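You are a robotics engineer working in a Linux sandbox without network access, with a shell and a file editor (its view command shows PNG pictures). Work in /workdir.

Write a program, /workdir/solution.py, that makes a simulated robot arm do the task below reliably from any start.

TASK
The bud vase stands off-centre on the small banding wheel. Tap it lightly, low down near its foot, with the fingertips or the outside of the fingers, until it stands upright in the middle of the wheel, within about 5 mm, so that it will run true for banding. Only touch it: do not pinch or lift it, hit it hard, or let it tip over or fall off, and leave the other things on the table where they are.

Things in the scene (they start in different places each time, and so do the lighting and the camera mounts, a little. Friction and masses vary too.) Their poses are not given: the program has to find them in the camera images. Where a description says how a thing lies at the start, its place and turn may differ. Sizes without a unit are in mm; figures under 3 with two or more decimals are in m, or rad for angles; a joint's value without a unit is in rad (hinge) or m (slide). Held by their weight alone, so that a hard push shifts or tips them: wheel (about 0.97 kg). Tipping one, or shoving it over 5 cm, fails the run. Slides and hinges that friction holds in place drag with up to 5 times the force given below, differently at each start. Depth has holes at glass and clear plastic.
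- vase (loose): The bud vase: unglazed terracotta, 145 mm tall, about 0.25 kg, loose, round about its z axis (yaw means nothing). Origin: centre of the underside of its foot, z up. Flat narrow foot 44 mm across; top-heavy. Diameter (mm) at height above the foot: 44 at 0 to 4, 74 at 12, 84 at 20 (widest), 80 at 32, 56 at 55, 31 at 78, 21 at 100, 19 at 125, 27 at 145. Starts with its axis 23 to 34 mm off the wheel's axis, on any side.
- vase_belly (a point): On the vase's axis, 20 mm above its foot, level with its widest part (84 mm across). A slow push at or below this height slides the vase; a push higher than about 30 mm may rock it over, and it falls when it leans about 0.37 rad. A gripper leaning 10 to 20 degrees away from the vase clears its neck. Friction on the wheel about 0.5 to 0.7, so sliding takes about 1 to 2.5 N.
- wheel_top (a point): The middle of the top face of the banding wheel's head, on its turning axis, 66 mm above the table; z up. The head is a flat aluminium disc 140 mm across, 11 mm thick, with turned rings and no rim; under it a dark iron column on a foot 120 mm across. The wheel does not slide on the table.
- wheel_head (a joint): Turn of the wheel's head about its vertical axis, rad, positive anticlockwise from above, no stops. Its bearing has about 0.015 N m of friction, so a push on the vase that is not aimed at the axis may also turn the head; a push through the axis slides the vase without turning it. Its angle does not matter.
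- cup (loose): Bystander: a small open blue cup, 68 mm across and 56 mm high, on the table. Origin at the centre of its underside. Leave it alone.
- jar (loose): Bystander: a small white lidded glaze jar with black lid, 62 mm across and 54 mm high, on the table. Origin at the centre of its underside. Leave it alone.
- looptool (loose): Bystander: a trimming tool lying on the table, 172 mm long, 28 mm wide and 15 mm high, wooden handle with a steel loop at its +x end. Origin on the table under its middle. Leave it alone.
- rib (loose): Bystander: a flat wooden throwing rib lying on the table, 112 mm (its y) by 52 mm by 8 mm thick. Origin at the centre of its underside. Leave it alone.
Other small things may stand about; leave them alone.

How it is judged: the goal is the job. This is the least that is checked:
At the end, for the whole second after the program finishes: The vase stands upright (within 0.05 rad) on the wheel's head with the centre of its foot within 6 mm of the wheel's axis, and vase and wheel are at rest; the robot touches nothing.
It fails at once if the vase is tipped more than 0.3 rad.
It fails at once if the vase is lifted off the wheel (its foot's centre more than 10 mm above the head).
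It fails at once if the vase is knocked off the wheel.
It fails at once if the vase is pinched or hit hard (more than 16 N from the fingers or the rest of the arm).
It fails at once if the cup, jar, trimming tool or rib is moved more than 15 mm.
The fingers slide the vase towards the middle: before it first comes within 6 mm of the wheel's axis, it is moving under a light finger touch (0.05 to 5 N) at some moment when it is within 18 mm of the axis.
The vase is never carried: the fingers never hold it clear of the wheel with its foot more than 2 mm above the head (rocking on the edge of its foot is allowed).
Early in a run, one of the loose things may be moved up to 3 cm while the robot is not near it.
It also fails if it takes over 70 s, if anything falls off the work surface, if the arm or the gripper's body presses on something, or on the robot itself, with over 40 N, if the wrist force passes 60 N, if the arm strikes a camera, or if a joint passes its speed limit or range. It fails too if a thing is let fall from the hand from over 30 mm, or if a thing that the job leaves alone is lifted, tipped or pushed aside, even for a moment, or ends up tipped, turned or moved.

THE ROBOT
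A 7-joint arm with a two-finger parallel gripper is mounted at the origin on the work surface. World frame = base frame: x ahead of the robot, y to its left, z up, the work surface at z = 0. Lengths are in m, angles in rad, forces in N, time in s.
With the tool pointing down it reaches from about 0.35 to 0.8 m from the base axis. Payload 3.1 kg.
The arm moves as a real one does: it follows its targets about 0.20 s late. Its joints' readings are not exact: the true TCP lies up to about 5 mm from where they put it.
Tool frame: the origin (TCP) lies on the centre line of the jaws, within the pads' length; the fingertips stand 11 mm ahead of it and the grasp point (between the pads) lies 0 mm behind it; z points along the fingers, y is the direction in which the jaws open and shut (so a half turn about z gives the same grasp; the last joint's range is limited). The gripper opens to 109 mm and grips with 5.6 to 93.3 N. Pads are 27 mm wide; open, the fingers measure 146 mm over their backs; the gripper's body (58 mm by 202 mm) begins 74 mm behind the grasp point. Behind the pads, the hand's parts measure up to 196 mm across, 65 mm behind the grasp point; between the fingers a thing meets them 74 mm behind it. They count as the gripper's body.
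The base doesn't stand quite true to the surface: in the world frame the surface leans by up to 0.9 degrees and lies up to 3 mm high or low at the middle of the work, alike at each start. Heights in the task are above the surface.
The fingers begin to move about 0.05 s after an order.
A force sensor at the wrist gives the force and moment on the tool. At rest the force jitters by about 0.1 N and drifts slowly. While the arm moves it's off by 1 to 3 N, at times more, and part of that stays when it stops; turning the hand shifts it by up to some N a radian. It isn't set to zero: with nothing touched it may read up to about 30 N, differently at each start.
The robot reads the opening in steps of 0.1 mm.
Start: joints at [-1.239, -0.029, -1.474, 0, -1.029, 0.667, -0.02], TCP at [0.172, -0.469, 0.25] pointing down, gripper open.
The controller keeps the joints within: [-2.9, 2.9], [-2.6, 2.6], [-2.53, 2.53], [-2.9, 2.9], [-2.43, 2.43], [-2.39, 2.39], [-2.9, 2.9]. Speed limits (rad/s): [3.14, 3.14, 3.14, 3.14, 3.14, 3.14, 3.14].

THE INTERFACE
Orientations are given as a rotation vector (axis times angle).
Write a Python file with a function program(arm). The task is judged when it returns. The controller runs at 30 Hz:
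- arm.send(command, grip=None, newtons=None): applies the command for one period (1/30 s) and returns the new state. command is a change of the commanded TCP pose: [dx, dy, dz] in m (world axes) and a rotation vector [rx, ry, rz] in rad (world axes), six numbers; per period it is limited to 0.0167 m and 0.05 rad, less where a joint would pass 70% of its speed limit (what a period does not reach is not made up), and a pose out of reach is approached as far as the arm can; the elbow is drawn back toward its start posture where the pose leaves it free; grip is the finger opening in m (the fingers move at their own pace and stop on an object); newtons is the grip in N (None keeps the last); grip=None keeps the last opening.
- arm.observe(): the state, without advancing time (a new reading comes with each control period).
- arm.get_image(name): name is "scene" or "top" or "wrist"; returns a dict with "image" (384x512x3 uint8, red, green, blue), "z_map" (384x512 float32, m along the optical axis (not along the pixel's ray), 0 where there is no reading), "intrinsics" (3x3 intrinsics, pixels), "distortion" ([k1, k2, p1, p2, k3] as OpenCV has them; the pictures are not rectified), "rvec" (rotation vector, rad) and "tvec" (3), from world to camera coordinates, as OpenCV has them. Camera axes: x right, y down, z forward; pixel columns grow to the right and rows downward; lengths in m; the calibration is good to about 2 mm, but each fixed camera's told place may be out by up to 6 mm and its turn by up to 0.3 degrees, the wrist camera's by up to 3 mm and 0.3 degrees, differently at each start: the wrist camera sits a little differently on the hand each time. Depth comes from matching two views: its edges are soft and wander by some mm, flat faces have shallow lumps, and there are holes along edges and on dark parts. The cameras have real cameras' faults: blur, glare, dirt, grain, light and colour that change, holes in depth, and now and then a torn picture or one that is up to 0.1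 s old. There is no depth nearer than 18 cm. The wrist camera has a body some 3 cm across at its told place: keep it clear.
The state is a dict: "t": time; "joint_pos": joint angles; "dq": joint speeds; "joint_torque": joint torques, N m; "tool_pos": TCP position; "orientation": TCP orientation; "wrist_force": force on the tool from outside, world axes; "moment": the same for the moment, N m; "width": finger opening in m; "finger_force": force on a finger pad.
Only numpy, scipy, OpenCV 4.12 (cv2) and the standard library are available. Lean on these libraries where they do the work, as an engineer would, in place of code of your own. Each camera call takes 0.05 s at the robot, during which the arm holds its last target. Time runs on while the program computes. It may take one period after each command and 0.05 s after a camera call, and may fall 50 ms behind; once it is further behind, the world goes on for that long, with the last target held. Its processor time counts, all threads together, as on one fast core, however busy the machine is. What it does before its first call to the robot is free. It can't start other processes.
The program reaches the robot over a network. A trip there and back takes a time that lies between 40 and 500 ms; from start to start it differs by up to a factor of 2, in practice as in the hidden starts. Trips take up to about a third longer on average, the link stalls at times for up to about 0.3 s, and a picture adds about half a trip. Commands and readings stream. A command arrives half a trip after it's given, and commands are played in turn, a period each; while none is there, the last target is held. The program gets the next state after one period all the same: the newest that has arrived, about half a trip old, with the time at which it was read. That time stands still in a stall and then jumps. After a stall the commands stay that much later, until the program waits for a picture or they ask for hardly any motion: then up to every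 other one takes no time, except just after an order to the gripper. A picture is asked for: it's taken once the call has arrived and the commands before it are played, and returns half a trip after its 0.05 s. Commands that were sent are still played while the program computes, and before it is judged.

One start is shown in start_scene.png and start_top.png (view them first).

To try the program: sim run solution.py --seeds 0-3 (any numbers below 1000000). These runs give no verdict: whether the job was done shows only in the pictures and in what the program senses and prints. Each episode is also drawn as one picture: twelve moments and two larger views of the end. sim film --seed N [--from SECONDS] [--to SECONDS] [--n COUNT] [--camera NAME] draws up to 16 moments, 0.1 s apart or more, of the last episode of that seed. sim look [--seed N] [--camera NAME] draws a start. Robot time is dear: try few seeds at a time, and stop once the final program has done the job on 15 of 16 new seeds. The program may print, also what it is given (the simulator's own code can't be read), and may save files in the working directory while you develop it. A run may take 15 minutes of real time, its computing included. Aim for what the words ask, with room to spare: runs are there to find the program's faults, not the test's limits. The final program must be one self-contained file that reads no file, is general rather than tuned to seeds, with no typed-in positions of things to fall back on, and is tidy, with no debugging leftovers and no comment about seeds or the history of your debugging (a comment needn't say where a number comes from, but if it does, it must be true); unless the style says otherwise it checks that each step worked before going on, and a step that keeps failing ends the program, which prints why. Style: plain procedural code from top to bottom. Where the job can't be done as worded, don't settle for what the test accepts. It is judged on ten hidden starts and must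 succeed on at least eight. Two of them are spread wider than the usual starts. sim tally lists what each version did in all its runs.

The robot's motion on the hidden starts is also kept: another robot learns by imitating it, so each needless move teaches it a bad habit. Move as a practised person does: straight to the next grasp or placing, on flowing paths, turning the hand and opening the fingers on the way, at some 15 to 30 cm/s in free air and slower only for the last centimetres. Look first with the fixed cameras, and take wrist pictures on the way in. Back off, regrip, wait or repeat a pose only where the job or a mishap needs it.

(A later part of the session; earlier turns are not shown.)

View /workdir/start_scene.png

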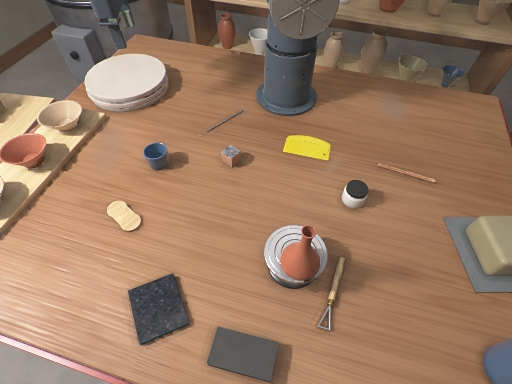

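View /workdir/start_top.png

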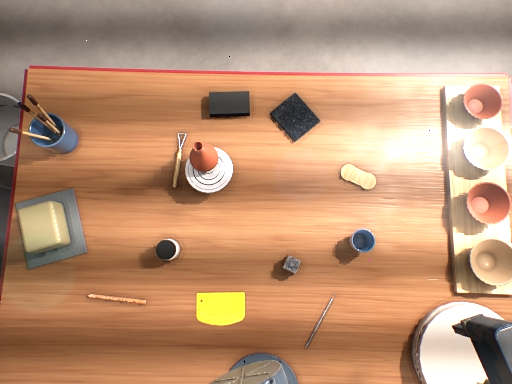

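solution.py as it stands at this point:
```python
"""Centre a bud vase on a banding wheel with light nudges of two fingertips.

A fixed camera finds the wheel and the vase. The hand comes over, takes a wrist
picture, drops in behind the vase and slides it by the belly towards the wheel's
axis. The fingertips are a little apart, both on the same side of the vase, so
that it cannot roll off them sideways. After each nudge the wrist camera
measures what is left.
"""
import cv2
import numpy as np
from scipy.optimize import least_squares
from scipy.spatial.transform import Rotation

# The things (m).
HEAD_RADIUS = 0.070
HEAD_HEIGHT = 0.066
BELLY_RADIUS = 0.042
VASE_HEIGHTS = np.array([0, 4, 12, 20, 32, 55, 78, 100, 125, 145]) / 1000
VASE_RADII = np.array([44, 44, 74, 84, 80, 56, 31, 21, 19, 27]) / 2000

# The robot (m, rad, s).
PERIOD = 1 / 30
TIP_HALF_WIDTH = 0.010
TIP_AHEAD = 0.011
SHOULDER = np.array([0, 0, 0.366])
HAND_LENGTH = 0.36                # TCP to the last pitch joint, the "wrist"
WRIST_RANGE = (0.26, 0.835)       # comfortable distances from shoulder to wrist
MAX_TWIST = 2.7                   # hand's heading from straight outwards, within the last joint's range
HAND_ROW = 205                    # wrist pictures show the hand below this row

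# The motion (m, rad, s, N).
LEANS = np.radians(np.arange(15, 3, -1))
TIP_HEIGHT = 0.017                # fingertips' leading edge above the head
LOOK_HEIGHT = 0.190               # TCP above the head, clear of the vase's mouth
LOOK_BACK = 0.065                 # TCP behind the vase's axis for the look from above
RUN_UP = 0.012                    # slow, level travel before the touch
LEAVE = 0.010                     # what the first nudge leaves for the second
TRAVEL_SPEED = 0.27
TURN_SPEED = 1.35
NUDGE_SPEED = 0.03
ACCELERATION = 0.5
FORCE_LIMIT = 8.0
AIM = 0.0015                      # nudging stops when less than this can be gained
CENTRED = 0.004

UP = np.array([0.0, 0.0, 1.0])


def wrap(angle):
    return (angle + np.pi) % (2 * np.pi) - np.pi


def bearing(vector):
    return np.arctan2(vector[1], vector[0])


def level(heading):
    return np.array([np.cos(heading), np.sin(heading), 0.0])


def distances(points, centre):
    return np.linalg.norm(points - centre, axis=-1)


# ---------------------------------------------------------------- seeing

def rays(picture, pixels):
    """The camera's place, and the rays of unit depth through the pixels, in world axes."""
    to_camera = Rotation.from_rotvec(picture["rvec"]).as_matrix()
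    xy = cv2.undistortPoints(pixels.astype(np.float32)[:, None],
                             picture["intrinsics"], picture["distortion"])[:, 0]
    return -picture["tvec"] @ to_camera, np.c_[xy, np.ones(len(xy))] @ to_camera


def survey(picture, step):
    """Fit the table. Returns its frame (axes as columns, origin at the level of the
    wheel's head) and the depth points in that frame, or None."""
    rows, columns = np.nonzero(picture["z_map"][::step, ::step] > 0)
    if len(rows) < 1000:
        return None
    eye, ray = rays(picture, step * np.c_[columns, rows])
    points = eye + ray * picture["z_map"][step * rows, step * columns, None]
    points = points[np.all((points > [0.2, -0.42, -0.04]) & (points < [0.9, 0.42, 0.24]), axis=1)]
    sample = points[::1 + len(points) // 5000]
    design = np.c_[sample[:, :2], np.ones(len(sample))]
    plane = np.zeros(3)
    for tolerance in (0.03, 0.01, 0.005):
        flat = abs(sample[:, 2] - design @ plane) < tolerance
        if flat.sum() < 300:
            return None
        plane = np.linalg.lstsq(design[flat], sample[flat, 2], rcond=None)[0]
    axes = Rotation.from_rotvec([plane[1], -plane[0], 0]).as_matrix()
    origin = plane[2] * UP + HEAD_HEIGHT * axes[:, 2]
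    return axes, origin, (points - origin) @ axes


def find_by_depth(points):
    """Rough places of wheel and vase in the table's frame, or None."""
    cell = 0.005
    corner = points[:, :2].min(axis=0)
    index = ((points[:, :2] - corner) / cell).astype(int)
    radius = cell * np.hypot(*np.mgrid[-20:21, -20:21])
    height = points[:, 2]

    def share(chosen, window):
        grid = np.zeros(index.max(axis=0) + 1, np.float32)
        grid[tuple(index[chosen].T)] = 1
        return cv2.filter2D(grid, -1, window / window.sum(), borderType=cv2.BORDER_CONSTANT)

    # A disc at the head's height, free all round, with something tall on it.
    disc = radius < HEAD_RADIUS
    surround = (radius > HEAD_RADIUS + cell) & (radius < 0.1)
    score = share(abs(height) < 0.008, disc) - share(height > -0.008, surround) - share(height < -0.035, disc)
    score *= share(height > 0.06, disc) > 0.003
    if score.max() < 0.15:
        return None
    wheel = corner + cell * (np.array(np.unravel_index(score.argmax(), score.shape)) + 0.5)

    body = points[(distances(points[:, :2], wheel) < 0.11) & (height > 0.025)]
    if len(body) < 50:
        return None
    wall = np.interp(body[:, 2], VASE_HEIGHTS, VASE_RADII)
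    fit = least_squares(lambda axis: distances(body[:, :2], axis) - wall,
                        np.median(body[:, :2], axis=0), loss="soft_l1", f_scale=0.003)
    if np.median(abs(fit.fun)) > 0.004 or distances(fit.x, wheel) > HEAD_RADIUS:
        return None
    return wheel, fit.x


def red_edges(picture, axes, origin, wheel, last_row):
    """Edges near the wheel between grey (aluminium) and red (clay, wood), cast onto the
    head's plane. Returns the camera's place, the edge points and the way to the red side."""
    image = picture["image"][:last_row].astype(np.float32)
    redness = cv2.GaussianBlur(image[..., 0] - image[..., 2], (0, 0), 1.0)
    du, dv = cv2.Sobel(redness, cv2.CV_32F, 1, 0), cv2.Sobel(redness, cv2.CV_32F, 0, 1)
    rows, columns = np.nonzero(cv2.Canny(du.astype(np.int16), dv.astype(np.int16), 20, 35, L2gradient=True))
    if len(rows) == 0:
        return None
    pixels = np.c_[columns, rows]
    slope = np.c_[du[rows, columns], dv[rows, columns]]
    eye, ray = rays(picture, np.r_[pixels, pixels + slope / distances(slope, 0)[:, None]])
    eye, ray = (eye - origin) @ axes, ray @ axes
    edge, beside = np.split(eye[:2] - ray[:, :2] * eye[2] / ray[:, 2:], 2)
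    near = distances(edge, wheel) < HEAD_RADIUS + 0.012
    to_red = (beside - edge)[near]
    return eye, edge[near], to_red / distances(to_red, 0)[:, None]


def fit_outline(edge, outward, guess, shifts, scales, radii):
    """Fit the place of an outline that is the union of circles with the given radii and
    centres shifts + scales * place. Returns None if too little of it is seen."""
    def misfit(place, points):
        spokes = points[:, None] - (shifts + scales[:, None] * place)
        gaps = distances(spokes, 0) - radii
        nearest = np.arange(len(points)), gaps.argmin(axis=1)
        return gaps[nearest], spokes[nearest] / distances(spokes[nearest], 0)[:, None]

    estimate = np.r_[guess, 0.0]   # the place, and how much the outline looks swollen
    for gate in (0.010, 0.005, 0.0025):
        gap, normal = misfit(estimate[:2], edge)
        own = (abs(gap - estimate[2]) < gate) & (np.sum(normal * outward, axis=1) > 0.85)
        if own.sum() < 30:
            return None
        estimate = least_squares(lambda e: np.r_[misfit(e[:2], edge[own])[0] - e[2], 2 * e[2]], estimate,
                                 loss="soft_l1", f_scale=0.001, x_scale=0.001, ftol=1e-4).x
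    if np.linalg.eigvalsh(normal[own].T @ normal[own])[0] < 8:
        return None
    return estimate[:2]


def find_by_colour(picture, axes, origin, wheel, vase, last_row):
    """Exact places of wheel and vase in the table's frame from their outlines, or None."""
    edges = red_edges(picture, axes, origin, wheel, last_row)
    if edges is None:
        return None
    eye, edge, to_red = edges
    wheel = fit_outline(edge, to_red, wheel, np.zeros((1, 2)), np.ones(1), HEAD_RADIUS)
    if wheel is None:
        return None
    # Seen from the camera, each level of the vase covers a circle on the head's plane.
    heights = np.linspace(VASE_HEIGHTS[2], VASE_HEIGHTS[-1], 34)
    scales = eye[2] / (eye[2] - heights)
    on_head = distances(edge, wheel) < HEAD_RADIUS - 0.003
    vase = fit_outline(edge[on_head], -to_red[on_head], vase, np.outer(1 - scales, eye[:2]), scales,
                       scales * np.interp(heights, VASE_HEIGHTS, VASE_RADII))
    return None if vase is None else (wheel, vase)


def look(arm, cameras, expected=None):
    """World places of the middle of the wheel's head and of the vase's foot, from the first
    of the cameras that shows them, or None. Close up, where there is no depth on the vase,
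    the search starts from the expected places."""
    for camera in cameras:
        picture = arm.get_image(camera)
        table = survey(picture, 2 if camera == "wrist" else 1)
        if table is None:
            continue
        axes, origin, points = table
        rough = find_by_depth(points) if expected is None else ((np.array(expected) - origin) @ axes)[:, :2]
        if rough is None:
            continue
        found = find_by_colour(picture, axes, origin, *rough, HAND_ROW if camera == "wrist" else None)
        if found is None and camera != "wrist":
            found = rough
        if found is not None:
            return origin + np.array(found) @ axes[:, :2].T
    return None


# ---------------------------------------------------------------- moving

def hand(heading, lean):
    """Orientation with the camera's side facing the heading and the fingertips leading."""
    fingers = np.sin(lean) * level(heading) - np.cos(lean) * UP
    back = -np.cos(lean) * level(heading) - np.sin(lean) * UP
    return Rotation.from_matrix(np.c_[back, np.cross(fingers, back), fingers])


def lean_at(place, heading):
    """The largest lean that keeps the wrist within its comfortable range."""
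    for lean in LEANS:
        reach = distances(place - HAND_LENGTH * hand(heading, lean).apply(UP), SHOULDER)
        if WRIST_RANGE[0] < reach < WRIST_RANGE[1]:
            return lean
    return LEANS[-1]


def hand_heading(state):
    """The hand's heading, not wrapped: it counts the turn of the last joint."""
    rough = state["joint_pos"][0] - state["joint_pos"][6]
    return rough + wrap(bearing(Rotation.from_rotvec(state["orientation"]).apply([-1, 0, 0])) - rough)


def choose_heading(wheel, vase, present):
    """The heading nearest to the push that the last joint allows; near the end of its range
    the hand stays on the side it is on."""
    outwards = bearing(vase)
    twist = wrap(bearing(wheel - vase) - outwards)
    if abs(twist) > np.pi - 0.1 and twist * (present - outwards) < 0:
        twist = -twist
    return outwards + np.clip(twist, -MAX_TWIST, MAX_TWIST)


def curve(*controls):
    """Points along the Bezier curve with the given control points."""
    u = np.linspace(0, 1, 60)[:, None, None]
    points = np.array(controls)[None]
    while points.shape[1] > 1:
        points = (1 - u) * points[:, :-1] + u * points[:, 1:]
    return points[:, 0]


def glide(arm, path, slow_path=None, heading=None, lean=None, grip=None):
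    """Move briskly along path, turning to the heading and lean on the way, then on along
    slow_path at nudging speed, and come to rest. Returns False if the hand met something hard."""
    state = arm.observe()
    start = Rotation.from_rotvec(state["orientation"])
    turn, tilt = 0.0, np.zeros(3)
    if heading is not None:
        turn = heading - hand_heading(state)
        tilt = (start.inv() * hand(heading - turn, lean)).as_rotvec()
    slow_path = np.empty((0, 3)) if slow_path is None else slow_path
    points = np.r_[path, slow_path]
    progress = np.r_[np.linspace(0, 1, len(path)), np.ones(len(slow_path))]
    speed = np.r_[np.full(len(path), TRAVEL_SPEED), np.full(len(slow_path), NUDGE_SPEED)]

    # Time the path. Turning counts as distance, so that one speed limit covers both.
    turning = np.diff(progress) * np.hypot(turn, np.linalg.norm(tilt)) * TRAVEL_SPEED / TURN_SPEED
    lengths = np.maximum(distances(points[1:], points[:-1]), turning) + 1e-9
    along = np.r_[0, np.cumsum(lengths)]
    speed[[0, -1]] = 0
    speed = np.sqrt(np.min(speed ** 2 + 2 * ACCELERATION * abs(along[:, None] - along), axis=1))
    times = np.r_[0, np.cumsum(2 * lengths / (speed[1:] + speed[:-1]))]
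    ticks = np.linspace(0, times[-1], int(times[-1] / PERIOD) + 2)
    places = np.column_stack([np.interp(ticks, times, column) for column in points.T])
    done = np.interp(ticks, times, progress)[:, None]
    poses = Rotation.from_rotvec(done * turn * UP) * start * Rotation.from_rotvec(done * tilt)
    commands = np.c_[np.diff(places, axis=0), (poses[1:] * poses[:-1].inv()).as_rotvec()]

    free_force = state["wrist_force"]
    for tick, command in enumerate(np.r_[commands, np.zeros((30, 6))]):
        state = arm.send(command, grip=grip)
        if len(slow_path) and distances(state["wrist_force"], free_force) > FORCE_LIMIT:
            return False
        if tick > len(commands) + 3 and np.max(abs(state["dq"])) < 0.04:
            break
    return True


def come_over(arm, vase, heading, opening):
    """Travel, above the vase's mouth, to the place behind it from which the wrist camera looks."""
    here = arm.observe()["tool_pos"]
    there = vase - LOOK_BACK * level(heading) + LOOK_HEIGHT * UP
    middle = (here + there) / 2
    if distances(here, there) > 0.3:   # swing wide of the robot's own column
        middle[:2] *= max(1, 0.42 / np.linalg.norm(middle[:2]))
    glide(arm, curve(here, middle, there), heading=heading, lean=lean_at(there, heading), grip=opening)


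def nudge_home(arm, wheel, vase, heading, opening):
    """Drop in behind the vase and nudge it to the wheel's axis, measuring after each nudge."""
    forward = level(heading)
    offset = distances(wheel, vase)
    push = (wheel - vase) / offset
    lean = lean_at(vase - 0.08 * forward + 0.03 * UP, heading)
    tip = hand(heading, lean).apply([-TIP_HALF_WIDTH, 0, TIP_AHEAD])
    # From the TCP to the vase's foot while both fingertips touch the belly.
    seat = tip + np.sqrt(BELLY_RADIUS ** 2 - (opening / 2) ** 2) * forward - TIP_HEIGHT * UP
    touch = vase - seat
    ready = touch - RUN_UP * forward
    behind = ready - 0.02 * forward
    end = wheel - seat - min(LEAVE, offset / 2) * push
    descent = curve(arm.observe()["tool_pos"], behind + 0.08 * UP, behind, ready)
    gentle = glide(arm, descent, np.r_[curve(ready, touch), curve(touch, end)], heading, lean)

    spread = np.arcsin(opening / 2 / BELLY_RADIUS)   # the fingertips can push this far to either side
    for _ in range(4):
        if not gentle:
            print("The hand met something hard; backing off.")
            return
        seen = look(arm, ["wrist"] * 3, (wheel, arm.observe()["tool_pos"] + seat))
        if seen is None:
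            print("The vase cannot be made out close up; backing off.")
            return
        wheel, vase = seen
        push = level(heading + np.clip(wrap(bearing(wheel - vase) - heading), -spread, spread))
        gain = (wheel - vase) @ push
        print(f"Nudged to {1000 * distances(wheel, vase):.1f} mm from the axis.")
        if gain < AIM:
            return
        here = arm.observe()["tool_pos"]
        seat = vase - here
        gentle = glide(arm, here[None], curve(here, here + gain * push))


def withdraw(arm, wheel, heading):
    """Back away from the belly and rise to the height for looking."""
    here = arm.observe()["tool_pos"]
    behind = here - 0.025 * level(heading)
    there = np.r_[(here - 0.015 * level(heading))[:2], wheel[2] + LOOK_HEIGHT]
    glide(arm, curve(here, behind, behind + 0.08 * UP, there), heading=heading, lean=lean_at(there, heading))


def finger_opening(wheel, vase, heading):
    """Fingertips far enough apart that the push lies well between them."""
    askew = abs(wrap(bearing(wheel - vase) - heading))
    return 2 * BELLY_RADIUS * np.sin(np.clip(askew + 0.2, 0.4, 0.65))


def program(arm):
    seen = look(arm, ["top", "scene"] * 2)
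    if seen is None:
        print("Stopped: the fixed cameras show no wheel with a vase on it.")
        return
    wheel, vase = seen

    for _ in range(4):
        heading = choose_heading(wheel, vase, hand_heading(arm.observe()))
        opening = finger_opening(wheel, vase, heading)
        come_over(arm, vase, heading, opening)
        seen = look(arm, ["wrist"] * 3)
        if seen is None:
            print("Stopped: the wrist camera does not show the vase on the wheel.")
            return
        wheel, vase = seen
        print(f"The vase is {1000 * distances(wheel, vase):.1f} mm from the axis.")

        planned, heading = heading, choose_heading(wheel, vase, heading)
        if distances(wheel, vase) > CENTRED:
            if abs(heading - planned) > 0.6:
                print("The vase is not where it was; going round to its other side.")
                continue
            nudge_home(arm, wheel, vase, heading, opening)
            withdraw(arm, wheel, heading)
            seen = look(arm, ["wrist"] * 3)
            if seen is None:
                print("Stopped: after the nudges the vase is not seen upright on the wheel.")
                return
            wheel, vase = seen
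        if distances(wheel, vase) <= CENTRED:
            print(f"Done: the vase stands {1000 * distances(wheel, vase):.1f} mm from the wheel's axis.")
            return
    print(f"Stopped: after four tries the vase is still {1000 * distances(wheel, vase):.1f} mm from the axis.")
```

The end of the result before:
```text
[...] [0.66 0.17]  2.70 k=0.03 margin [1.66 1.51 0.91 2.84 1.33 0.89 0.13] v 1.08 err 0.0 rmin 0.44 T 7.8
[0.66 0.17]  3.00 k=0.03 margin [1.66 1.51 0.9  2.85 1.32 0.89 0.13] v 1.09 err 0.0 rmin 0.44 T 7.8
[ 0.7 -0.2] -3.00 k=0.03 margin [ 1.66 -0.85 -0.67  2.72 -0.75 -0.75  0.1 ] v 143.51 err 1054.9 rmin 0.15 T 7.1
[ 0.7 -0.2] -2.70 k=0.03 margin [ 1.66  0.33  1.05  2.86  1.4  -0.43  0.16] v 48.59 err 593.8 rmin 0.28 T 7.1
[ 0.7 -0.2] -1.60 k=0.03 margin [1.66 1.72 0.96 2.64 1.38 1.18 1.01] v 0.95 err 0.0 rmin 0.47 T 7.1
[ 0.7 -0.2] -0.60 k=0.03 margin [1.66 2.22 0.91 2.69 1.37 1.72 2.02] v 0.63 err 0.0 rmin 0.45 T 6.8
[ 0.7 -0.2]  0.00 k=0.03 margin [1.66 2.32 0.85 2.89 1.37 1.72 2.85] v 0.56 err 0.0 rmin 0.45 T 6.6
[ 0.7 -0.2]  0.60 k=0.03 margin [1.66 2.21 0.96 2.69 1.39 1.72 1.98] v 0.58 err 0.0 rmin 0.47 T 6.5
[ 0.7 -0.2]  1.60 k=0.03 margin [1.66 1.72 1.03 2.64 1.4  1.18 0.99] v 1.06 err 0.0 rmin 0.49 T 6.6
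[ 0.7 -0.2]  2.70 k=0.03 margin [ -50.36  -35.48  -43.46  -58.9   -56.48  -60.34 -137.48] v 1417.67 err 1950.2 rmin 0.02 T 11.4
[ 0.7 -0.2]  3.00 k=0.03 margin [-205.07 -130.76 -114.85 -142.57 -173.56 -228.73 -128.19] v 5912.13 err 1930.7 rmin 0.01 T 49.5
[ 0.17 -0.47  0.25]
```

```bash
cd /workdir; python3 - <<'E'
s=open("solution.py").read()
s=s.replace('''def hand_heading(state):''','''def lookout(vase, heading):
    """The place above and behind the vase from which the wrist camera looks, drawn in towards
    the base if it is beyond reach."""
    place = vase - LOOK_BACK * level(heading) + LOOK_HEIGHT * UP
    wrist = wrist_offset(place, heading, LEANS[-1])
    beyond = np.linalg.norm(wrist[:2]) - np.sqrt(WRIST_RANGE[1] ** 2 - wrist[2] ** 2)
    return place - np.clip(beyond, 0, 0.05) * level(bearing(wrist))


def hand_heading(state):''')
s=s.replace('''def lean_at(place''','''def wrist_offset(place, heading, lean):
    """From the shoulder to the wrist, with the TCP at the place."""
    return place - HAND_LENGTH * hand(heading, lean).apply(UP) - SHOULDER


def lean_at(place''')
s=s.replace('''        reach = distances(place - HAND_LENGTH * hand(heading, lean).apply(UP), SHOULDER)
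        if WRIST_RANGE[0] < reach < WRIST_RANGE[1]:''','''        if WRIST_RANGE[0] < np.linalg.norm(wrist_offset(place, heading, lean)) < WRIST_RANGE[1]:''')
s=s.replace('''    there = vase - LOOK_BACK * level(heading) + LOOK_HEIGHT * UP
''','''    there = lookout(vase, heading)
''')
s=s.replace('''    there = np.r_[(here - 0.015 * level(heading))[:2], wheel[2] + LOOK_HEIGHT]
''','''    there = lookout(vase, heading)
''')
s=s.replace('''"""Travel, above the vase's mouth, to the place behind it from which the wrist camera looks."""''','''"""Travel to the lookout, higher than the vase's mouth all the way."""''')
s=s.replace('def withdraw(arm, wheel, heading):\n    """Back away from the belly and rise to the height for looking."""','def withdraw(arm, heading):\n    """Back away from the belly and rise to the lookout."""')
s=s.replace('''    behind = here - 0.025 * level(heading)
    there = lookout(vase, heading)''','''    behind = here - 0.025 * level(heading)
    there = lookout(here + 0.05 * level(heading) - 0.025 * UP, heading)''')
s=s.replace("withdraw(arm, wheel, heading)","withdraw(arm, heading)")
s=s.replace("MAX_TWIST = 2.7  ","MAX_TWIST = 2.68 ").replace("0.4, 0.65))","0.4, 0.68))")
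open("solution.py","w").write(s)
E
sed -i 's/\[(.39,0),.*(.70,-.2)\]/[(.66,.17),(.69,-.2)]/' ik.py; OMP_NUM_THREADS=1 python3 ik.py
cat solution.py wrap.txt > dev.py; sim run dev.py --seeds 11,17,20,28
```

```text
[0.66 0.17] -3.00 k=0.03 margin [1.66 1.51 0.87 2.84 1.3  0.89 0.17] v 1.07 err 0.0 rmin 0.43 T 8.0
[0.66 0.17] -2.70 k=0.03 margin [1.66 1.49 0.86 2.84 1.3  0.89 0.17] v 1.06 err 0.0 rmin 0.42 T 8.0
[0.66 0.17] -1.60 k=0.03 margin [1.66 1.88 0.73 2.64 1.24 1.32 0.98] v 0.84 err 0.0 rmin 0.37 T 7.9
[0.66 0.17] -0.60 k=0.03 margin [1.66 2.14 0.7  2.69 1.24 1.72 2.  ] v 0.77 err 0.0 rmin 0.36 T 7.6
[0.66 0.17]  0.00 k=0.03 margin [1.66 2.14 0.7  2.88 1.25 1.72 2.81] v 0.68 err 0.0 rmin 0.36 T 7.4
[0.66 0.17]  0.60 k=0.03 margin [1.66 2.19 0.74 2.68 1.27 1.72 1.96] v 0.59 err 0.0 rmin 0.38 T 7.3
[0.66 0.17]  1.60 k=0.03 margin [1.66 1.87 0.84 2.64 1.32 1.34 0.96] v 0.94 err 0.0 rmin 0.42 T 7.4
[0.66 0.17]  2.70 k=0.03 margin [1.66 1.49 0.91 2.84 1.33 0.89 0.14] v 1.08 err 0.0 rmin 0.44 T 7.8
[0.66 0.17]  3.00 k=0.03 margin [1.66 1.51 0.9  2.84 1.32 0.9  0.15] v 1.09 err 0.0 rmin 0.44 T 7.8
[ 0.69 -0.2 ] -3.00 k=0.03 margin [1.66 1.36 1.04 2.85 1.4  0.86 0.18] v 1.27 err 0.0 rmin 0.50 T 7.1
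[ 0.69 -0.2 ] -2.70 k=0.03 margin [1.66 1.37 1.04 2.86 1.4  0.87 0.18] v 1.27 err 0.0 rmin 0.49 T 7.1
[ 0.69 -0.2 ] -1.60 k=0.03 margin [1.66 1.76 0.96 2.64 1.38 1.21 1.01] v 0.92 err 0.0 rmin 0.47 T 7.1
[ 0.69 -0.2 ] -0.60 k=0.03 margin [1.66 2.25 0.9  2.69 1.37 1.72 2.02] v 0.63 err 0.0 rmin 0.45 T 6.8
[ 0.69 -0.2 ]  0.00 k=0.03 margin [1.66 2.35 0.82 2.89 1.37 1.72 2.86] v 0.56 err 0.0 rmin 0.45 T 6.6
[ 0.69 -0.2 ]  0.60 k=0.03 margin [1.66 2.24 0.95 2.69 1.39 1.72 1.98] v 0.59 err 0.0 rmin 0.47 T 6.5
[ 0.69 -0.2 ]  1.60 k=0.03 margin [1.66 1.75 1.03 2.64 1.4  1.22 0.98] v 1.03 err 0.0 rmin 0.49 T 6.6
[ 0.69 -0.2 ]  2.70 k=0.03 margin [1.66 1.37 1.05 2.85 1.4  0.87 0.16] v 1.09 err 0.0 rmin 0.50 T 7.3
[ 0.69 -0.2 ]  3.00 k=0.03 margin [1.66 1.36 1.05 2.85 1.4  0.86 0.16] v 1.09 err 0.0 rmin 0.50 T 7.3
[ 0.17 -0.47  0.25]
seed 11: ran (11.14 s, 0.21 s of it while the program computed)
  peaks (forces smoothed over 0.04 s; joint_speed as a share of its limit): {'wrist_N': 2.18, 'joint_speed': 0.17}
  printed:
    The vase is 24.3 mm from the axis.
    Nudged to 12.8 mm from the axis.
    Nudged to 0.4 mm from the axis.
    Done: the vase stands 0.8 mm from the wheel's axis.
    key 57312
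seed 17: ran (13.19 s, 0.21 s of it while the program computed)
  peaks (forces smoothed over 0.04 s; joint_speed as a share of its limit): {'wrist_N': 2.06, 'joint_speed': 0.39}
  printed:
    The vase is 24.4 mm from the axis.
    Nudged to 7.0 mm from the axis.
    Nudged to 0.3 mm from the axis.
    Done: the vase stands 0.5 mm from the wheel's axis.
    key 37216
seed 20: ran (10.97 s, 0.19 s of it while the program computed)
  peaks (forces smoothed over 0.04 s; joint_speed as a share of its limit): {'wrist_N': 2.95, 'joint_speed': 0.53}
  printed:
    The vase is 26.5 mm from the axis.
    Nudged to 11.3 mm from the axis.
    Nudged to 0.7 mm from the axis.
    Done: the vase stands 0.8 mm from the wheel's axis.
    key 21328
seed 28: ran (11.61 s, 0.15 s of it while the program computed)
  peaks (forces smoothed over 0.04 s; joint_speed as a share of its limit): {'wrist_N': 1.65, 'joint_speed': 0.23}
  printed:
    The vase is 22.3 mm from the axis.
    Nudged to 7.9 mm from the axis.
    Nudged to 0.6 mm from the axis.
    Done: the vase stands 0.9 mm from the wheel's axis.
    key 65327
seed 11 drawn, picture: /workdir/pics/film_10_11.png
seed 17 drawn, picture: /workdir/pics/film_10_17.png
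seed 20 drawn, picture: /workdir/pics/film_10_20.png
seed 28 drawn, picture: /workdir/pics/film_10_28.png
4 run
```

```bash
cd /workdir; cat > ana.py <<'E'
import pickle,numpy as np,sys,cv2,solution as S
from scipy.spatial.transform import Rotation as Rot
np.set_printoptions(precision=1,suppress=True,linewidth=170)
LIM=np.array([2.9,2.6,2.53,2.9,2.43,2.39,2.9])
class A:
    def __init__(s,p):s.p=p
    def get_image(s,n):return s.p
rows=[]
for key in sys.argv[1:]:
    log,pics,looks=pickle.load(open(f"data/r{key}.pkl","rb"))
    Q=np.array([s["joint_pos"] for _,s in log]);ff=np.array([s["finger_force"] for _,s in log])
    print("==",key,"npics",len(pics)-2,"jmargin %.2f"%(LIM-abs(Q).max(0)).min(),"ff max %.2f"%ff.max(),"width %.0f"%(log[-1][1]["width"]*1e3))
    row=[]
    for i,ex,r in looks:
        n,p,s,li=pics[i]
        if r is None: print(n,None);continue
        h=S.hand_heading(s);d=r[1]-s["tool_pos"];z=Rot.from_rotvec(s["orientation"]).apply([0,0,1])
        print(f"  t={s['t']:.1f}",n,r[0]*1e3,(r[1]-r[0])[:2]*1e3,"seat",np.array([d@S.level(h),d@S.level(h+np.pi/2),d[2]])*1e3,"lean %.0f ff %.2f"%(np.degrees(np.arccos(-z[2])),s["finger_force"]))
        if n=="wrist":
            K=3;pr=lambda P:cv2.projectPoints(P,p["rvec"],p["tvec"],p["intrinsics"],p["distortion"])[0][:,0]
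            c=np.round(pr(r[:1])[0]).astype(int);o=np.clip(c-70,0,None)
            im=cv2.resize(p["image"][o[1]:o[1]+140,o[0]:o[0]+140,::-1],None,fx=K,fy=K,interpolation=cv2.INTER_CUBIC)
            ax=S.survey(p,2)[0];a=np.linspace(0,6.28,40);C=np.c_[np.cos(a),np.sin(a)]@ax[:,:2].T
            for P in (r[0]+.07*C,r[1]+.042*C+.02*ax[:,2],r[1]+.0135*C+.145*ax[:,2]):
                for u in (pr(P)-o+.5)*K-.5: cv2.circle(im,tuple(np.round(u).astype(int)),1,(255,0,0),-1)
            row.append(im)
    for n,p,s,li in pics[-2:]:
        r=S.look(A(p),[n])
        if r is not None:
            ax,og,pts=S.survey(p,1);col=S.find_by_colour(p,ax,og,*S.find_by_depth(pts),None) is not None
            print("  end",n,(r[1]-r[0])[:2]*1e3,"colour" if col else "depth only")
    k=np.nonzero(ff>.02)[0];P=np.array([s["tool_pos"] for _,s in log]);T=np.array([s["t"] for _,s in log]);w=looks[-1][2][0]
    if len(k):print("  touch z %.1f speed %.0f min z %.1f"%((P[k[0],2]-w[2])*1e3,np.linalg.norm(P[k[0]+1]-P[k[0]-3])/max(T[k[0]+1]-T[k[0]-3],1e-3)*1e3,(P[:,2].min()-w[2])*1e3))
    row=(row[:3]+row[-1:]+[row[0]*0]*4)[:4];rows.append(np.hstack(row))
cv2.imwrite("a.png",np.vstack(rows))
E
python3 ana.py 57312 37216 21328 65327
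```

View /workdir/a.png

View /workdir/pics/film_10_17.png

```text
== 57312 npics 5 jmargin 0.67 ff max 0.37 width 33
  t=0.2 top [598.7 -67.7  70.8] [-22.7 -11. ] seat [-220.4  512.9 -168.4] lean 1 ff 0.00
  t=3.3 wrist [602.6 -67.9  58.4] [-21.5 -11.3] seat [  71.5    4.7 -212.7] lean 16 ff 0.00
  t=6.2 wrist [603.5 -67.4  58.9] [-10.7  -7. ] seat [ 49.2  -1.5 -24.3] lean 15 ff 0.34
  t=7.1 wrist [603.1 -67.3  58.9] [ 0.4 -0.1] seat [ 49.2  -1.5 -24.4] lean 15 ff 0.34
  t=8.9 wrist [602.9 -67.7  58.5] [0.7 0.4] seat [  64.4   -1.7 -189.3] lean 15 ff 0.00
  end top [0.5 0.5] colour
  end scene [0.8 1.8] colour
  touch z 25.5 speed 26 min z 24.8
== 37216 npics 5 jmargin 0.35 ff max 0.63 width 33
  t=0.2 top [648.4 -97.6  59.3] [ 14.7 -18.4] seat [-155.4  581.8 -180.1] lean 1 ff 0.00
  t=4.8 wrist [652.7 -99.8  64.2] [ 14.5 -19.7] seat [  66.3   -4.  -195.2] lean 16 ff 0.00
  t=8.0 wrist [652.  -99.7  64.1] [ 4.3 -5.5] seat [ 54.5   0.4 -25.3] lean 15 ff 0.32
  t=9.0 wrist [651.9 -99.8  64.1] [-0.3  0.2] seat [ 54.8   0.3 -25. ] lean 15 ff 0.39
  t=10.8 wrist [652.  -99.5  64. ] [ 0.  -0.5] seat [  69.6    0.4 -190.2] lean 15 ff 0.00
  end top [-0.2  0.3] colour
  end scene [0.2 0.9] colour
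  touch z 25.4 speed 27 min z 24.2
== 21328 npics 5 jmargin 0.10 ff max 0.57 width 45
  t=0.1 top [421.4 -96.8  71.4] [28.6 -3.6] seat [-243.4  387.1 -167.9] lean 1 ff 0.00
  t=3.5 wrist [421.5 -90.4  64.3] [26.2 -3.6] seat [  65.2  -14.2 -207.3] lean 16 ff 0.00
  t=6.1 wrist [420.  -90.2  63.9] [11.1 -2.2] seat [ 49.1   0.3 -25.4] lean 15 ff 0.48
  t=7.1 wrist [420.  -90.2  63.9] [ 0.7 -0.1] seat [ 48.5   0.6 -25.4] lean 15 ff 0.38
  t=8.7 wrist [420.6 -90.4  64.2] [-0.7  0.4] seat [  63.5    0.8 -188.7] lean 15 ff 0.00
  end scene [-0.1  0.2] colour
  touch z 25.3 speed 27 min z 24.9
== 65327 npics 5 jmargin 0.72 ff max 0.45 width 33
  t=0.1 top [680.9 178.9  59.2] [-21.7  -0.1] seat [-433.4  679.7 -180.2] lean 1 ff 0.00
  t=4.2 wrist [682.8 174.9  57.7] [-22.3  -1.7] seat [  65.1    2.3 -201.6] lean 16 ff 0.00
  t=6.8 wrist [682.9 175.   57.7] [-7.9  0.2] seat [ 53.2   0.  -24.8] lean 15 ff 0.41
  t=7.6 wrist [683.  175.   57.8] [0.6 0.1] seat [ 53.8   0.1 -24.8] lean 15 ff 0.41
  t=9.4 wrist [683.4 175.3  57.7] [0.8 0.3] seat [  69.6    0.6 -189.3] lean 15 ff 0.00
  end scene [-0.3  0.4] colour
  touch z 26.4 speed 22 min z 24.7
```

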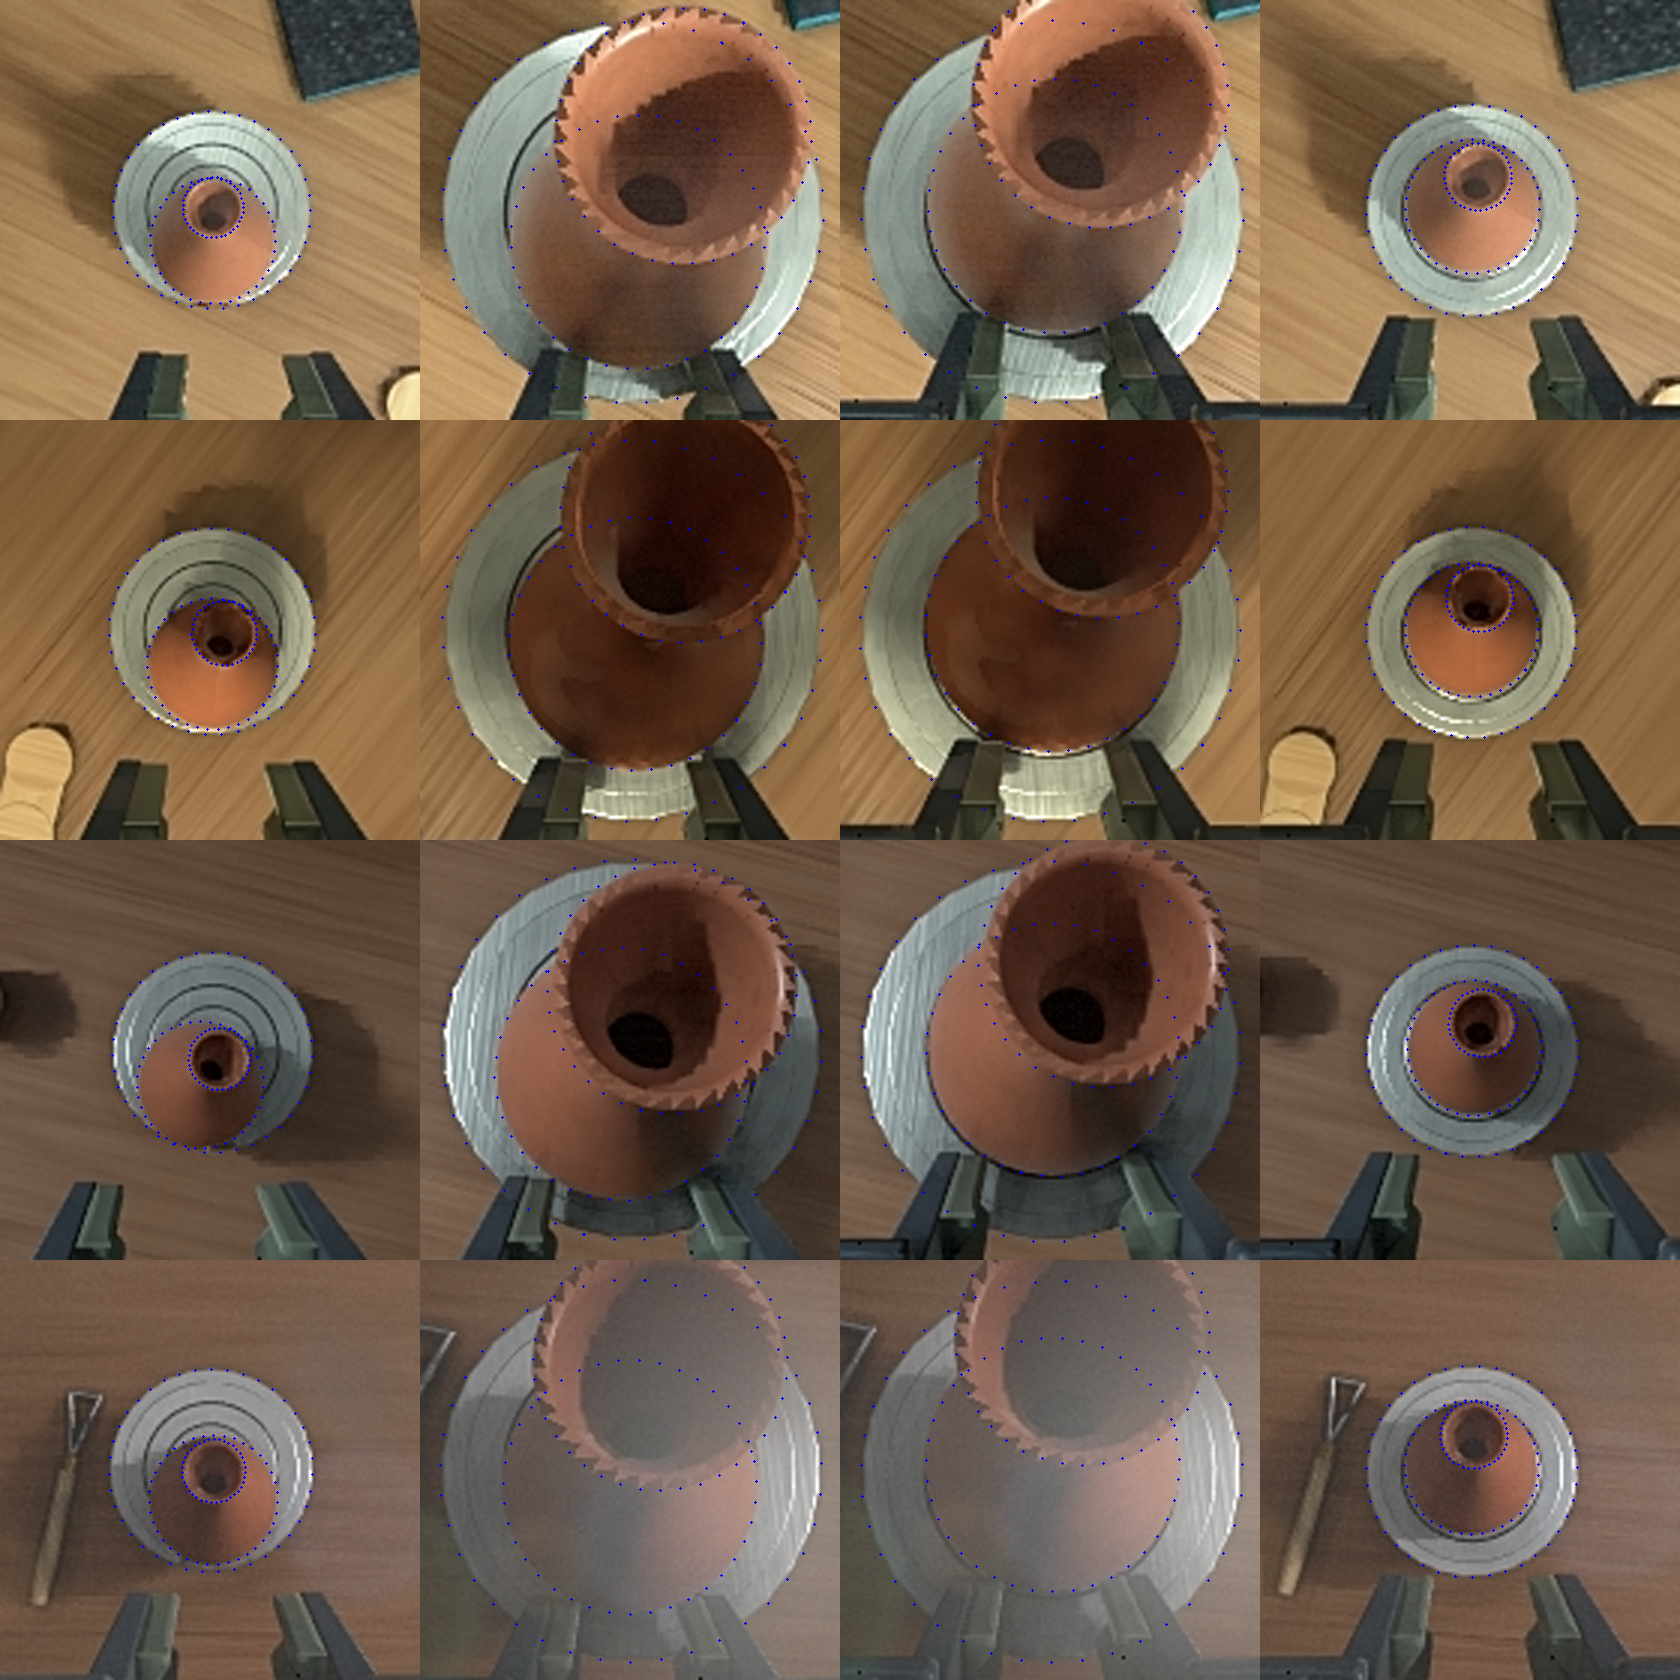

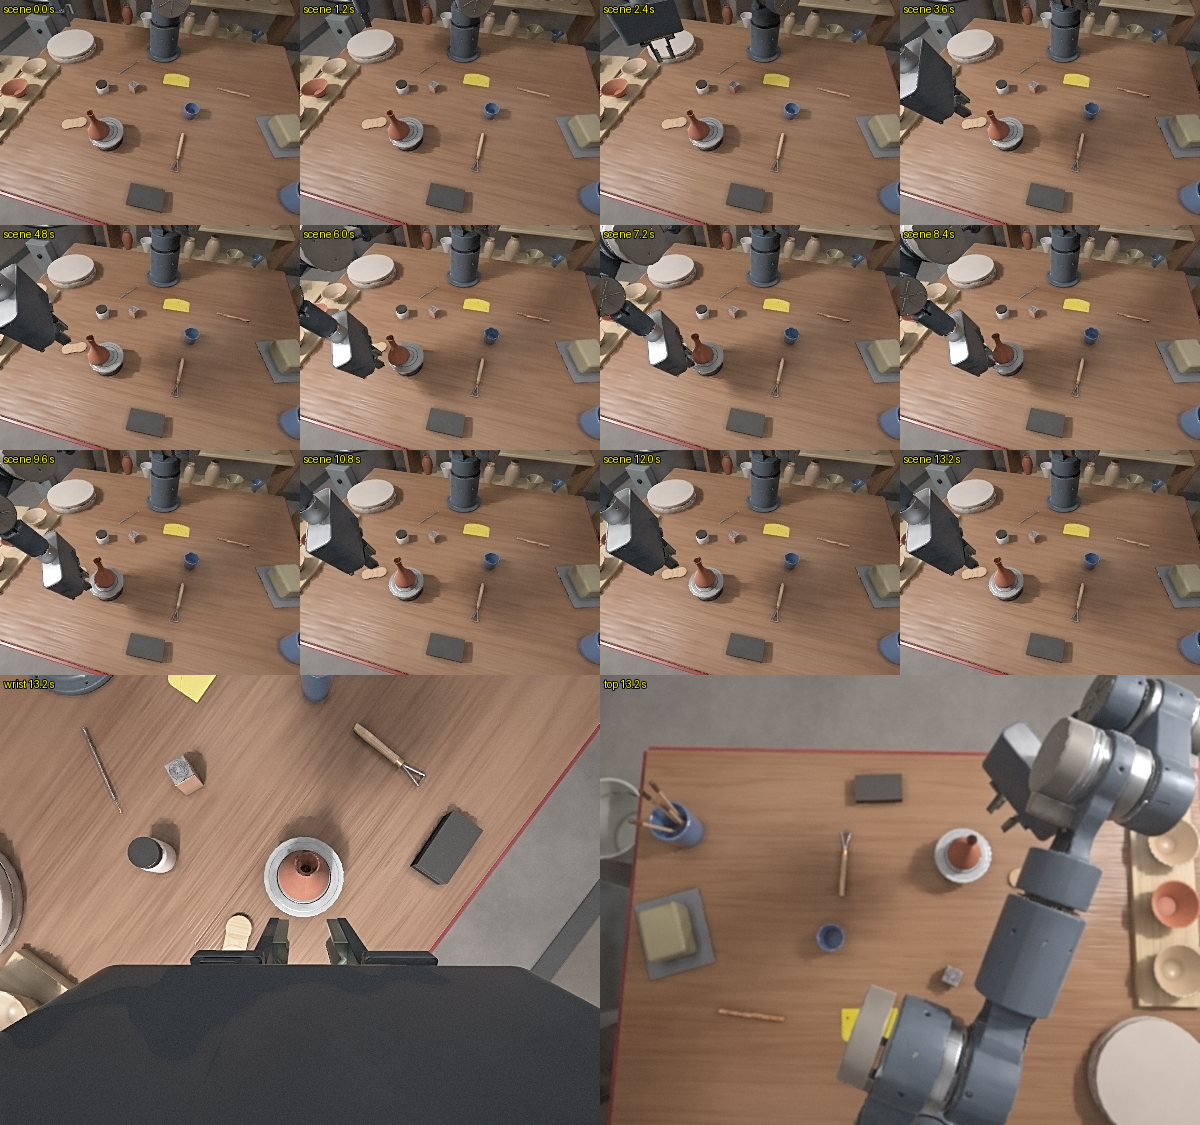

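```bash
cd /workdir; cat > stress.py <<'E'
import pickle,numpy as np,glob,cv2,solution as S,sys
from multiprocessing import Pool
class A:
    def __init__(s,p):s.p=p
    def get_image(s,n):return s.p
rng=np.random.default_rng(0)
def noise(i,s): return i+cv2.GaussianBlur(rng.normal(0,s,i.shape),(0,0),.8)*2.5
def tear(i):
    i=i.copy();r=rng.integers(120,190);i[r:]=np.roll(i[r:],rng.choice([-12,-6,6,12]),1);return i
D={"none":lambda i:i,"dark":lambda i:noise(i*.35,1.5),"haze":lambda i:noise(i*.3+110,1.5),"bright2":lambda i:i*(300/np.median(i[:200,:,0])),"bright3":lambda i:i*(450/np.median(i[:200,:,0])),
 "noise":lambda i:noise(i,9),"blur":lambda i:cv2.GaussianBlur(i,(0,0),2.5),"warm":lambda i:i*[1.25,1,.7],"cold":lambda i:i*[.75,1,1.3],"tear":tear,"grey":lambda i:noise(i*0+120,4)}
items=[]
for f in sorted(glob.glob("data/r*.pkl"))[:12]:
    log,pics,looks=pickle.load(open(f,"rb"))
    items+=[(pics[i][0],pics[i][1],ex,r) for i,ex,r in looks if r is not None]
def one(name):
    out={}
    for n,p,ex,r in items:
        q=dict(p);q["image"]=np.clip(D[name](p["image"].astype(float)),0,255).astype(np.uint8)
        g=S.look(A(q),[n],ex)
        out.setdefault(n+("-close" if ex is not None else ""),[]).append(np.nan if g is None else 1e3*np.linalg.norm(g[1]-g[0]-r[1]+r[0]))
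    return f"{name:8s}"+" | ".join(f"{k}: fail {np.isnan(v).sum()}/{len(v)} med {np.nanmedian(v+[0]):.1f} max {np.nanmax(v+[0]):.1f}" for k,v in out.items())
with Pool(4) as P: print("\n".join(P.map(one,list(D))))
E
OMP_NUM_THREADS=1 python3 stress.py
python3 - <<'E'
import pickle,numpy as np,glob
np.set_printoptions(precision=0,suppress=True,linewidth=200)
for f in sorted(glob.glob("data/r*.pkl")):
    log,pics,looks=pickle.load(open(f,"rb"))
    F=np.array([s["wrist_force"] for _,s in log]);a,b=pics[1][3],pics[3][3]
    print(f,"force dev %.1f"%np.linalg.norm(F[a:b]-pics[1][2]["wrist_force"],axis=1).max())
P=np.array([s["tool_pos"] for _,s in log]);T=np.array([s["t"] for _,s in log]);t=np.arange(0,T[-1],.1)
X=np.c_[[np.interp(t,T,c) for c in P.T]].T;print(np.linalg.norm(np.diff(X,axis=0),axis=1)*1e4)
E
```

```text
none    top: fail 0/4 med 0.0 max 0.0 | wrist: fail 0/8 med 0.0 max 0.0 | wrist-close: fail 0/8 med 0.0 max 0.0
dark    top: fail 0/4 med 0.3 max 1.0 | wrist: fail 0/8 med 0.7 max 2.5 | wrist-close: fail 3/8 med 0.2 max 0.6
haze    top: fail 0/4 med 0.4 max 1.1 | wrist: fail 4/8 med 0.2 max 1.1 | wrist-close: fail 6/8 med 0.0 max 0.8
bright2 top: fail 0/4 med 1.4 max 3.6 | wrist: fail 0/8 med 1.8 max 3.8 | wrist-close: fail 2/8 med 0.7 max 3.7
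bright3 top: fail 0/4 med 2.8 max 3.5 | wrist: fail 1/8 med 3.0 max 11.5 | wrist-close: fail 2/8 med 1.9 max 14.9
noise   top: fail 0/4 med 0.5 max 0.6 | wrist: fail 0/8 med 0.7 max 1.0 | wrist-close: fail 0/8 med 0.4 max 3.0
blur    top: fail 0/4 med 0.9 max 2.7 | wrist: fail 0/8 med 0.5 max 1.4 | wrist-close: fail 2/8 med 0.4 max 1.3
warm    top: fail 0/4 med 1.2 max 5.5 | wrist: fail 0/8 med 4.5 max 6.2 | wrist-close: fail 0/8 med 2.0 max 8.2
cold    top: fail 0/4 med 1.5 max 2.8 | wrist: fail 0/8 med 0.7 max 1.5 | wrist-close: fail 0/8 med 0.5 max 2.5
tear    top: fail 0/4 med 0.4 max 2.8 | wrist: fail 1/8 med 2.4 max 12.4 | wrist-close: fail 2/8 med 2.8 max 10.3
grey    top: fail 0/4 med 2.8 max 7.4 | wrist: fail 8/8 med 0.0 max 0.0 | wrist-close: fail 8/8 med 0.0 max 0.0
data/r21328.pkl force dev 4.4
data/r37216.pkl force dev 2.9
data/r57312.pkl force dev 2.4
data/r65327.pkl force dev 3.1
[  0.   0.   0.   3.   1.  19.  55.  61. 115. 170. 215. 242. 253. 263. 267. 268. 268. 268. 268. 268. 268. 267. 267. 266. 267. 267. 267. 267. 269. 270. 267. 268. 268. 266. 255. 221. 177. 121.  80.
  52.  16.   9.   8.   2.   2.  13.  62. 109. 143. 185. 224. 257. 236. 209. 166. 118.  65.  60.  33.  20.  27.  32.  29.  29.  28.  13.   3.   3.   2.   1.   6.  22.  27.  18.   3.   3.   1.   0.
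   1.  33.  69. 113. 168. 206. 256. 255. 220. 173. 115.  60.  35.   8.   4.   3.   3.   2.   1.   1.]
```

```bash
cd /workdir; cat > dep.py <<'E'
import pickle,numpy as np,glob,cv2,solution as S,time
from scipy.optimize import least_squares
from scipy.special import expit
np.set_printoptions(precision=1,suppress=True,linewidth=200)
class A:
    def __init__(s,p):s.p=p
    def get_image(s,n):return s.p
items=[]
for f in sorted(glob.glob("data/r*.pkl")):
    log,pics,looks=pickle.load(open(f,"rb"))
    items+=[(pics[i][0],pics[i][1]) for i,ex,r in looks if ex is None]+[pics[-1][:2]]
for k in (4,5):
    log,pics=pickle.load(open(f"data/e{k}.pkl","rb"));items+=[pics[0][:2],pics[1][:2]]
for k in range(4):
    s,o=pickle.load(open(f"data/p{k}.pkl","rb"));items+=o[:2]
for n,p in sorted(items,key=lambda a:a[0]):
    r=S.look(A(p),[n])
    if r is None: continue
    ax,og,P=S.survey(p,1);r=((r-og)@ax)[:,:2];w,v=S.find_by_depth(P)
    eye=(S.rays(p,np.zeros((1,2)))[0]-og)@ax
    C=eye[:2]+(P[:,:2]-eye[:2])*eye[2]/(eye[2]-P[:,2:])
    o=[]
    for th in (-.033,-.012):
        k=(abs(S.distances(C,w)-.07)<.02)&(P[:,2]<.008);c=C[k];lab=P[k,2]>th
        f=least_squares(lambda e:expit((e[2]-S.distances(c,e[:2]))/.0015)-lab,np.r_[w,.07],x_scale=.001)
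        o.append(np.r_[f.x[:2]-r[0],f.x[2]-.07]*1e3)
    print(n,*o,"vase",(v-r[1])*1e3,"headz %.1f"%(1e3*np.median(P[(S.distances(P[:,:2],r[0])<.065)&(S.distances(P[:,:2],r[1])>.048)&(P[:,2]>-.02),2])))
E
python3 dep.py
```

```text
scene [6.3 3.1 1.9] [4.5 2.9 0. ] vase [1.1 0.8] headz 0.4
scene [2.7 2.6 0.8] [ 3.   2.1 -1.1] vase [-0.4 -1.8] headz -0.4
scene [4.5 3.2 1.2] [ 5.   2.6 -1.1] vase [-0.2 -0.1] headz -0.2
scene [1.8 0.1 0.6] [ 1.7 -0.4 -0.6] vase [0.3 0.5] headz -0.1
scene [5.6 3.2 1.2] [ 5.7  2.6 -1.6] vase [1.  0.5] headz -0.2
scene [3.9 1.9 1.8] [3.4 1.  0.4] vase [0.1 0.3] headz 0.5
scene [ 3.6 -0.2  0.5] [ 3.5 -0.1 -1.1] vase [ 0.1 -0.3] headz 0.2
scene [4.8 1.6 0.1] [ 4.7  0.5 -1.6] vase [ 0.6 -1. ] headz 0.2
top [ 1.2  0.7 -0. ] [ 0.9  0.9 -3.2] vase [ 0.7 -0.1] headz -0.6
top [-0.   1.3  0.4] [-0.2  2.2 -3.3] vase [ 2.3 -1.5] headz 0.1
top [-0.2  1.4  0.3] [ 0.2  1.2 -3.1] vase [1.3 1.7] headz 0.1
top [1.8 1.  0.8] [ 1.7  0.8 -2.4] vase [ 1.  -0.6] headz 1.1
top [1.8 0.2 0.4] [ 1.7 -0.3 -2.8] vase [-0.3 -1.9] headz -0.3
top [ 0.8  1.4 -0.5] [ 0.3  1.3 -3.9] vase [ 0.1 -0.2] headz -0.8
top [-0.6  0.6 -0.2] [-0.7  1.3 -3.5] vase [ 0.1 -1.4] headz 0.3
top [ 0.7  2.1 -0.7] [ 0.5  2.3 -4.1] vase [ 1.4 -1.4] headz -1.1
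top [1.8 0.2 0.4] [ 1.7 -0.3 -2.8] vase [-0.3 -1.9] headz -0.3
top [ 0.8  1.4 -0.5] [ 0.3  1.3 -3.9] vase [ 0.1 -0.2] headz -0.8
wrist [-0.  -0.4 -0.3] [-0.1 -0.8 -0.7] vase [ 0.3 -0.1] headz 0.0
wrist [ 0.3 -0.8  0. ] [ 0.4 -0.9 -0.4] vase [ 0.1 -0. ] headz -0.1
wrist [-0.8 -0.4  0. ] [-1.  -0.4 -0.4] vase [ 0.6 -0.2] headz 0.2
wrist [-0.5 -0.9  0. ] [-0.6 -0.9 -0.3] vase [-0.   0.1] headz 0.1
wrist [ 0.   1.1 -0. ] [-0.1  1.1 -0.3] vase [-0.7 -0.6] headz 0.4
wrist [-0.5  0.9  0.4] [-0.7  1.2  0.1] vase [-0.5 -0.4] headz 0.3
wrist [ 0.5  0.8 -0.1] [ 0.7  1.3 -0.6] vase [-0.6 -0. ] headz 0.1
wrist [-0.6  1.4  0.1] [-0.6  1.9 -0.2] vase [-0.6 -0.2] headz 0.1
wrist [ 1.2  0.7 -0.1] [ 1.2  1.2 -0.6] vase [-0.5  0.4] headz 0.4
wrist [-0.4  1.1 -0. ] [-0.5  1.5 -0.4] vase [-0.5 -0.6] headz 0.2
```

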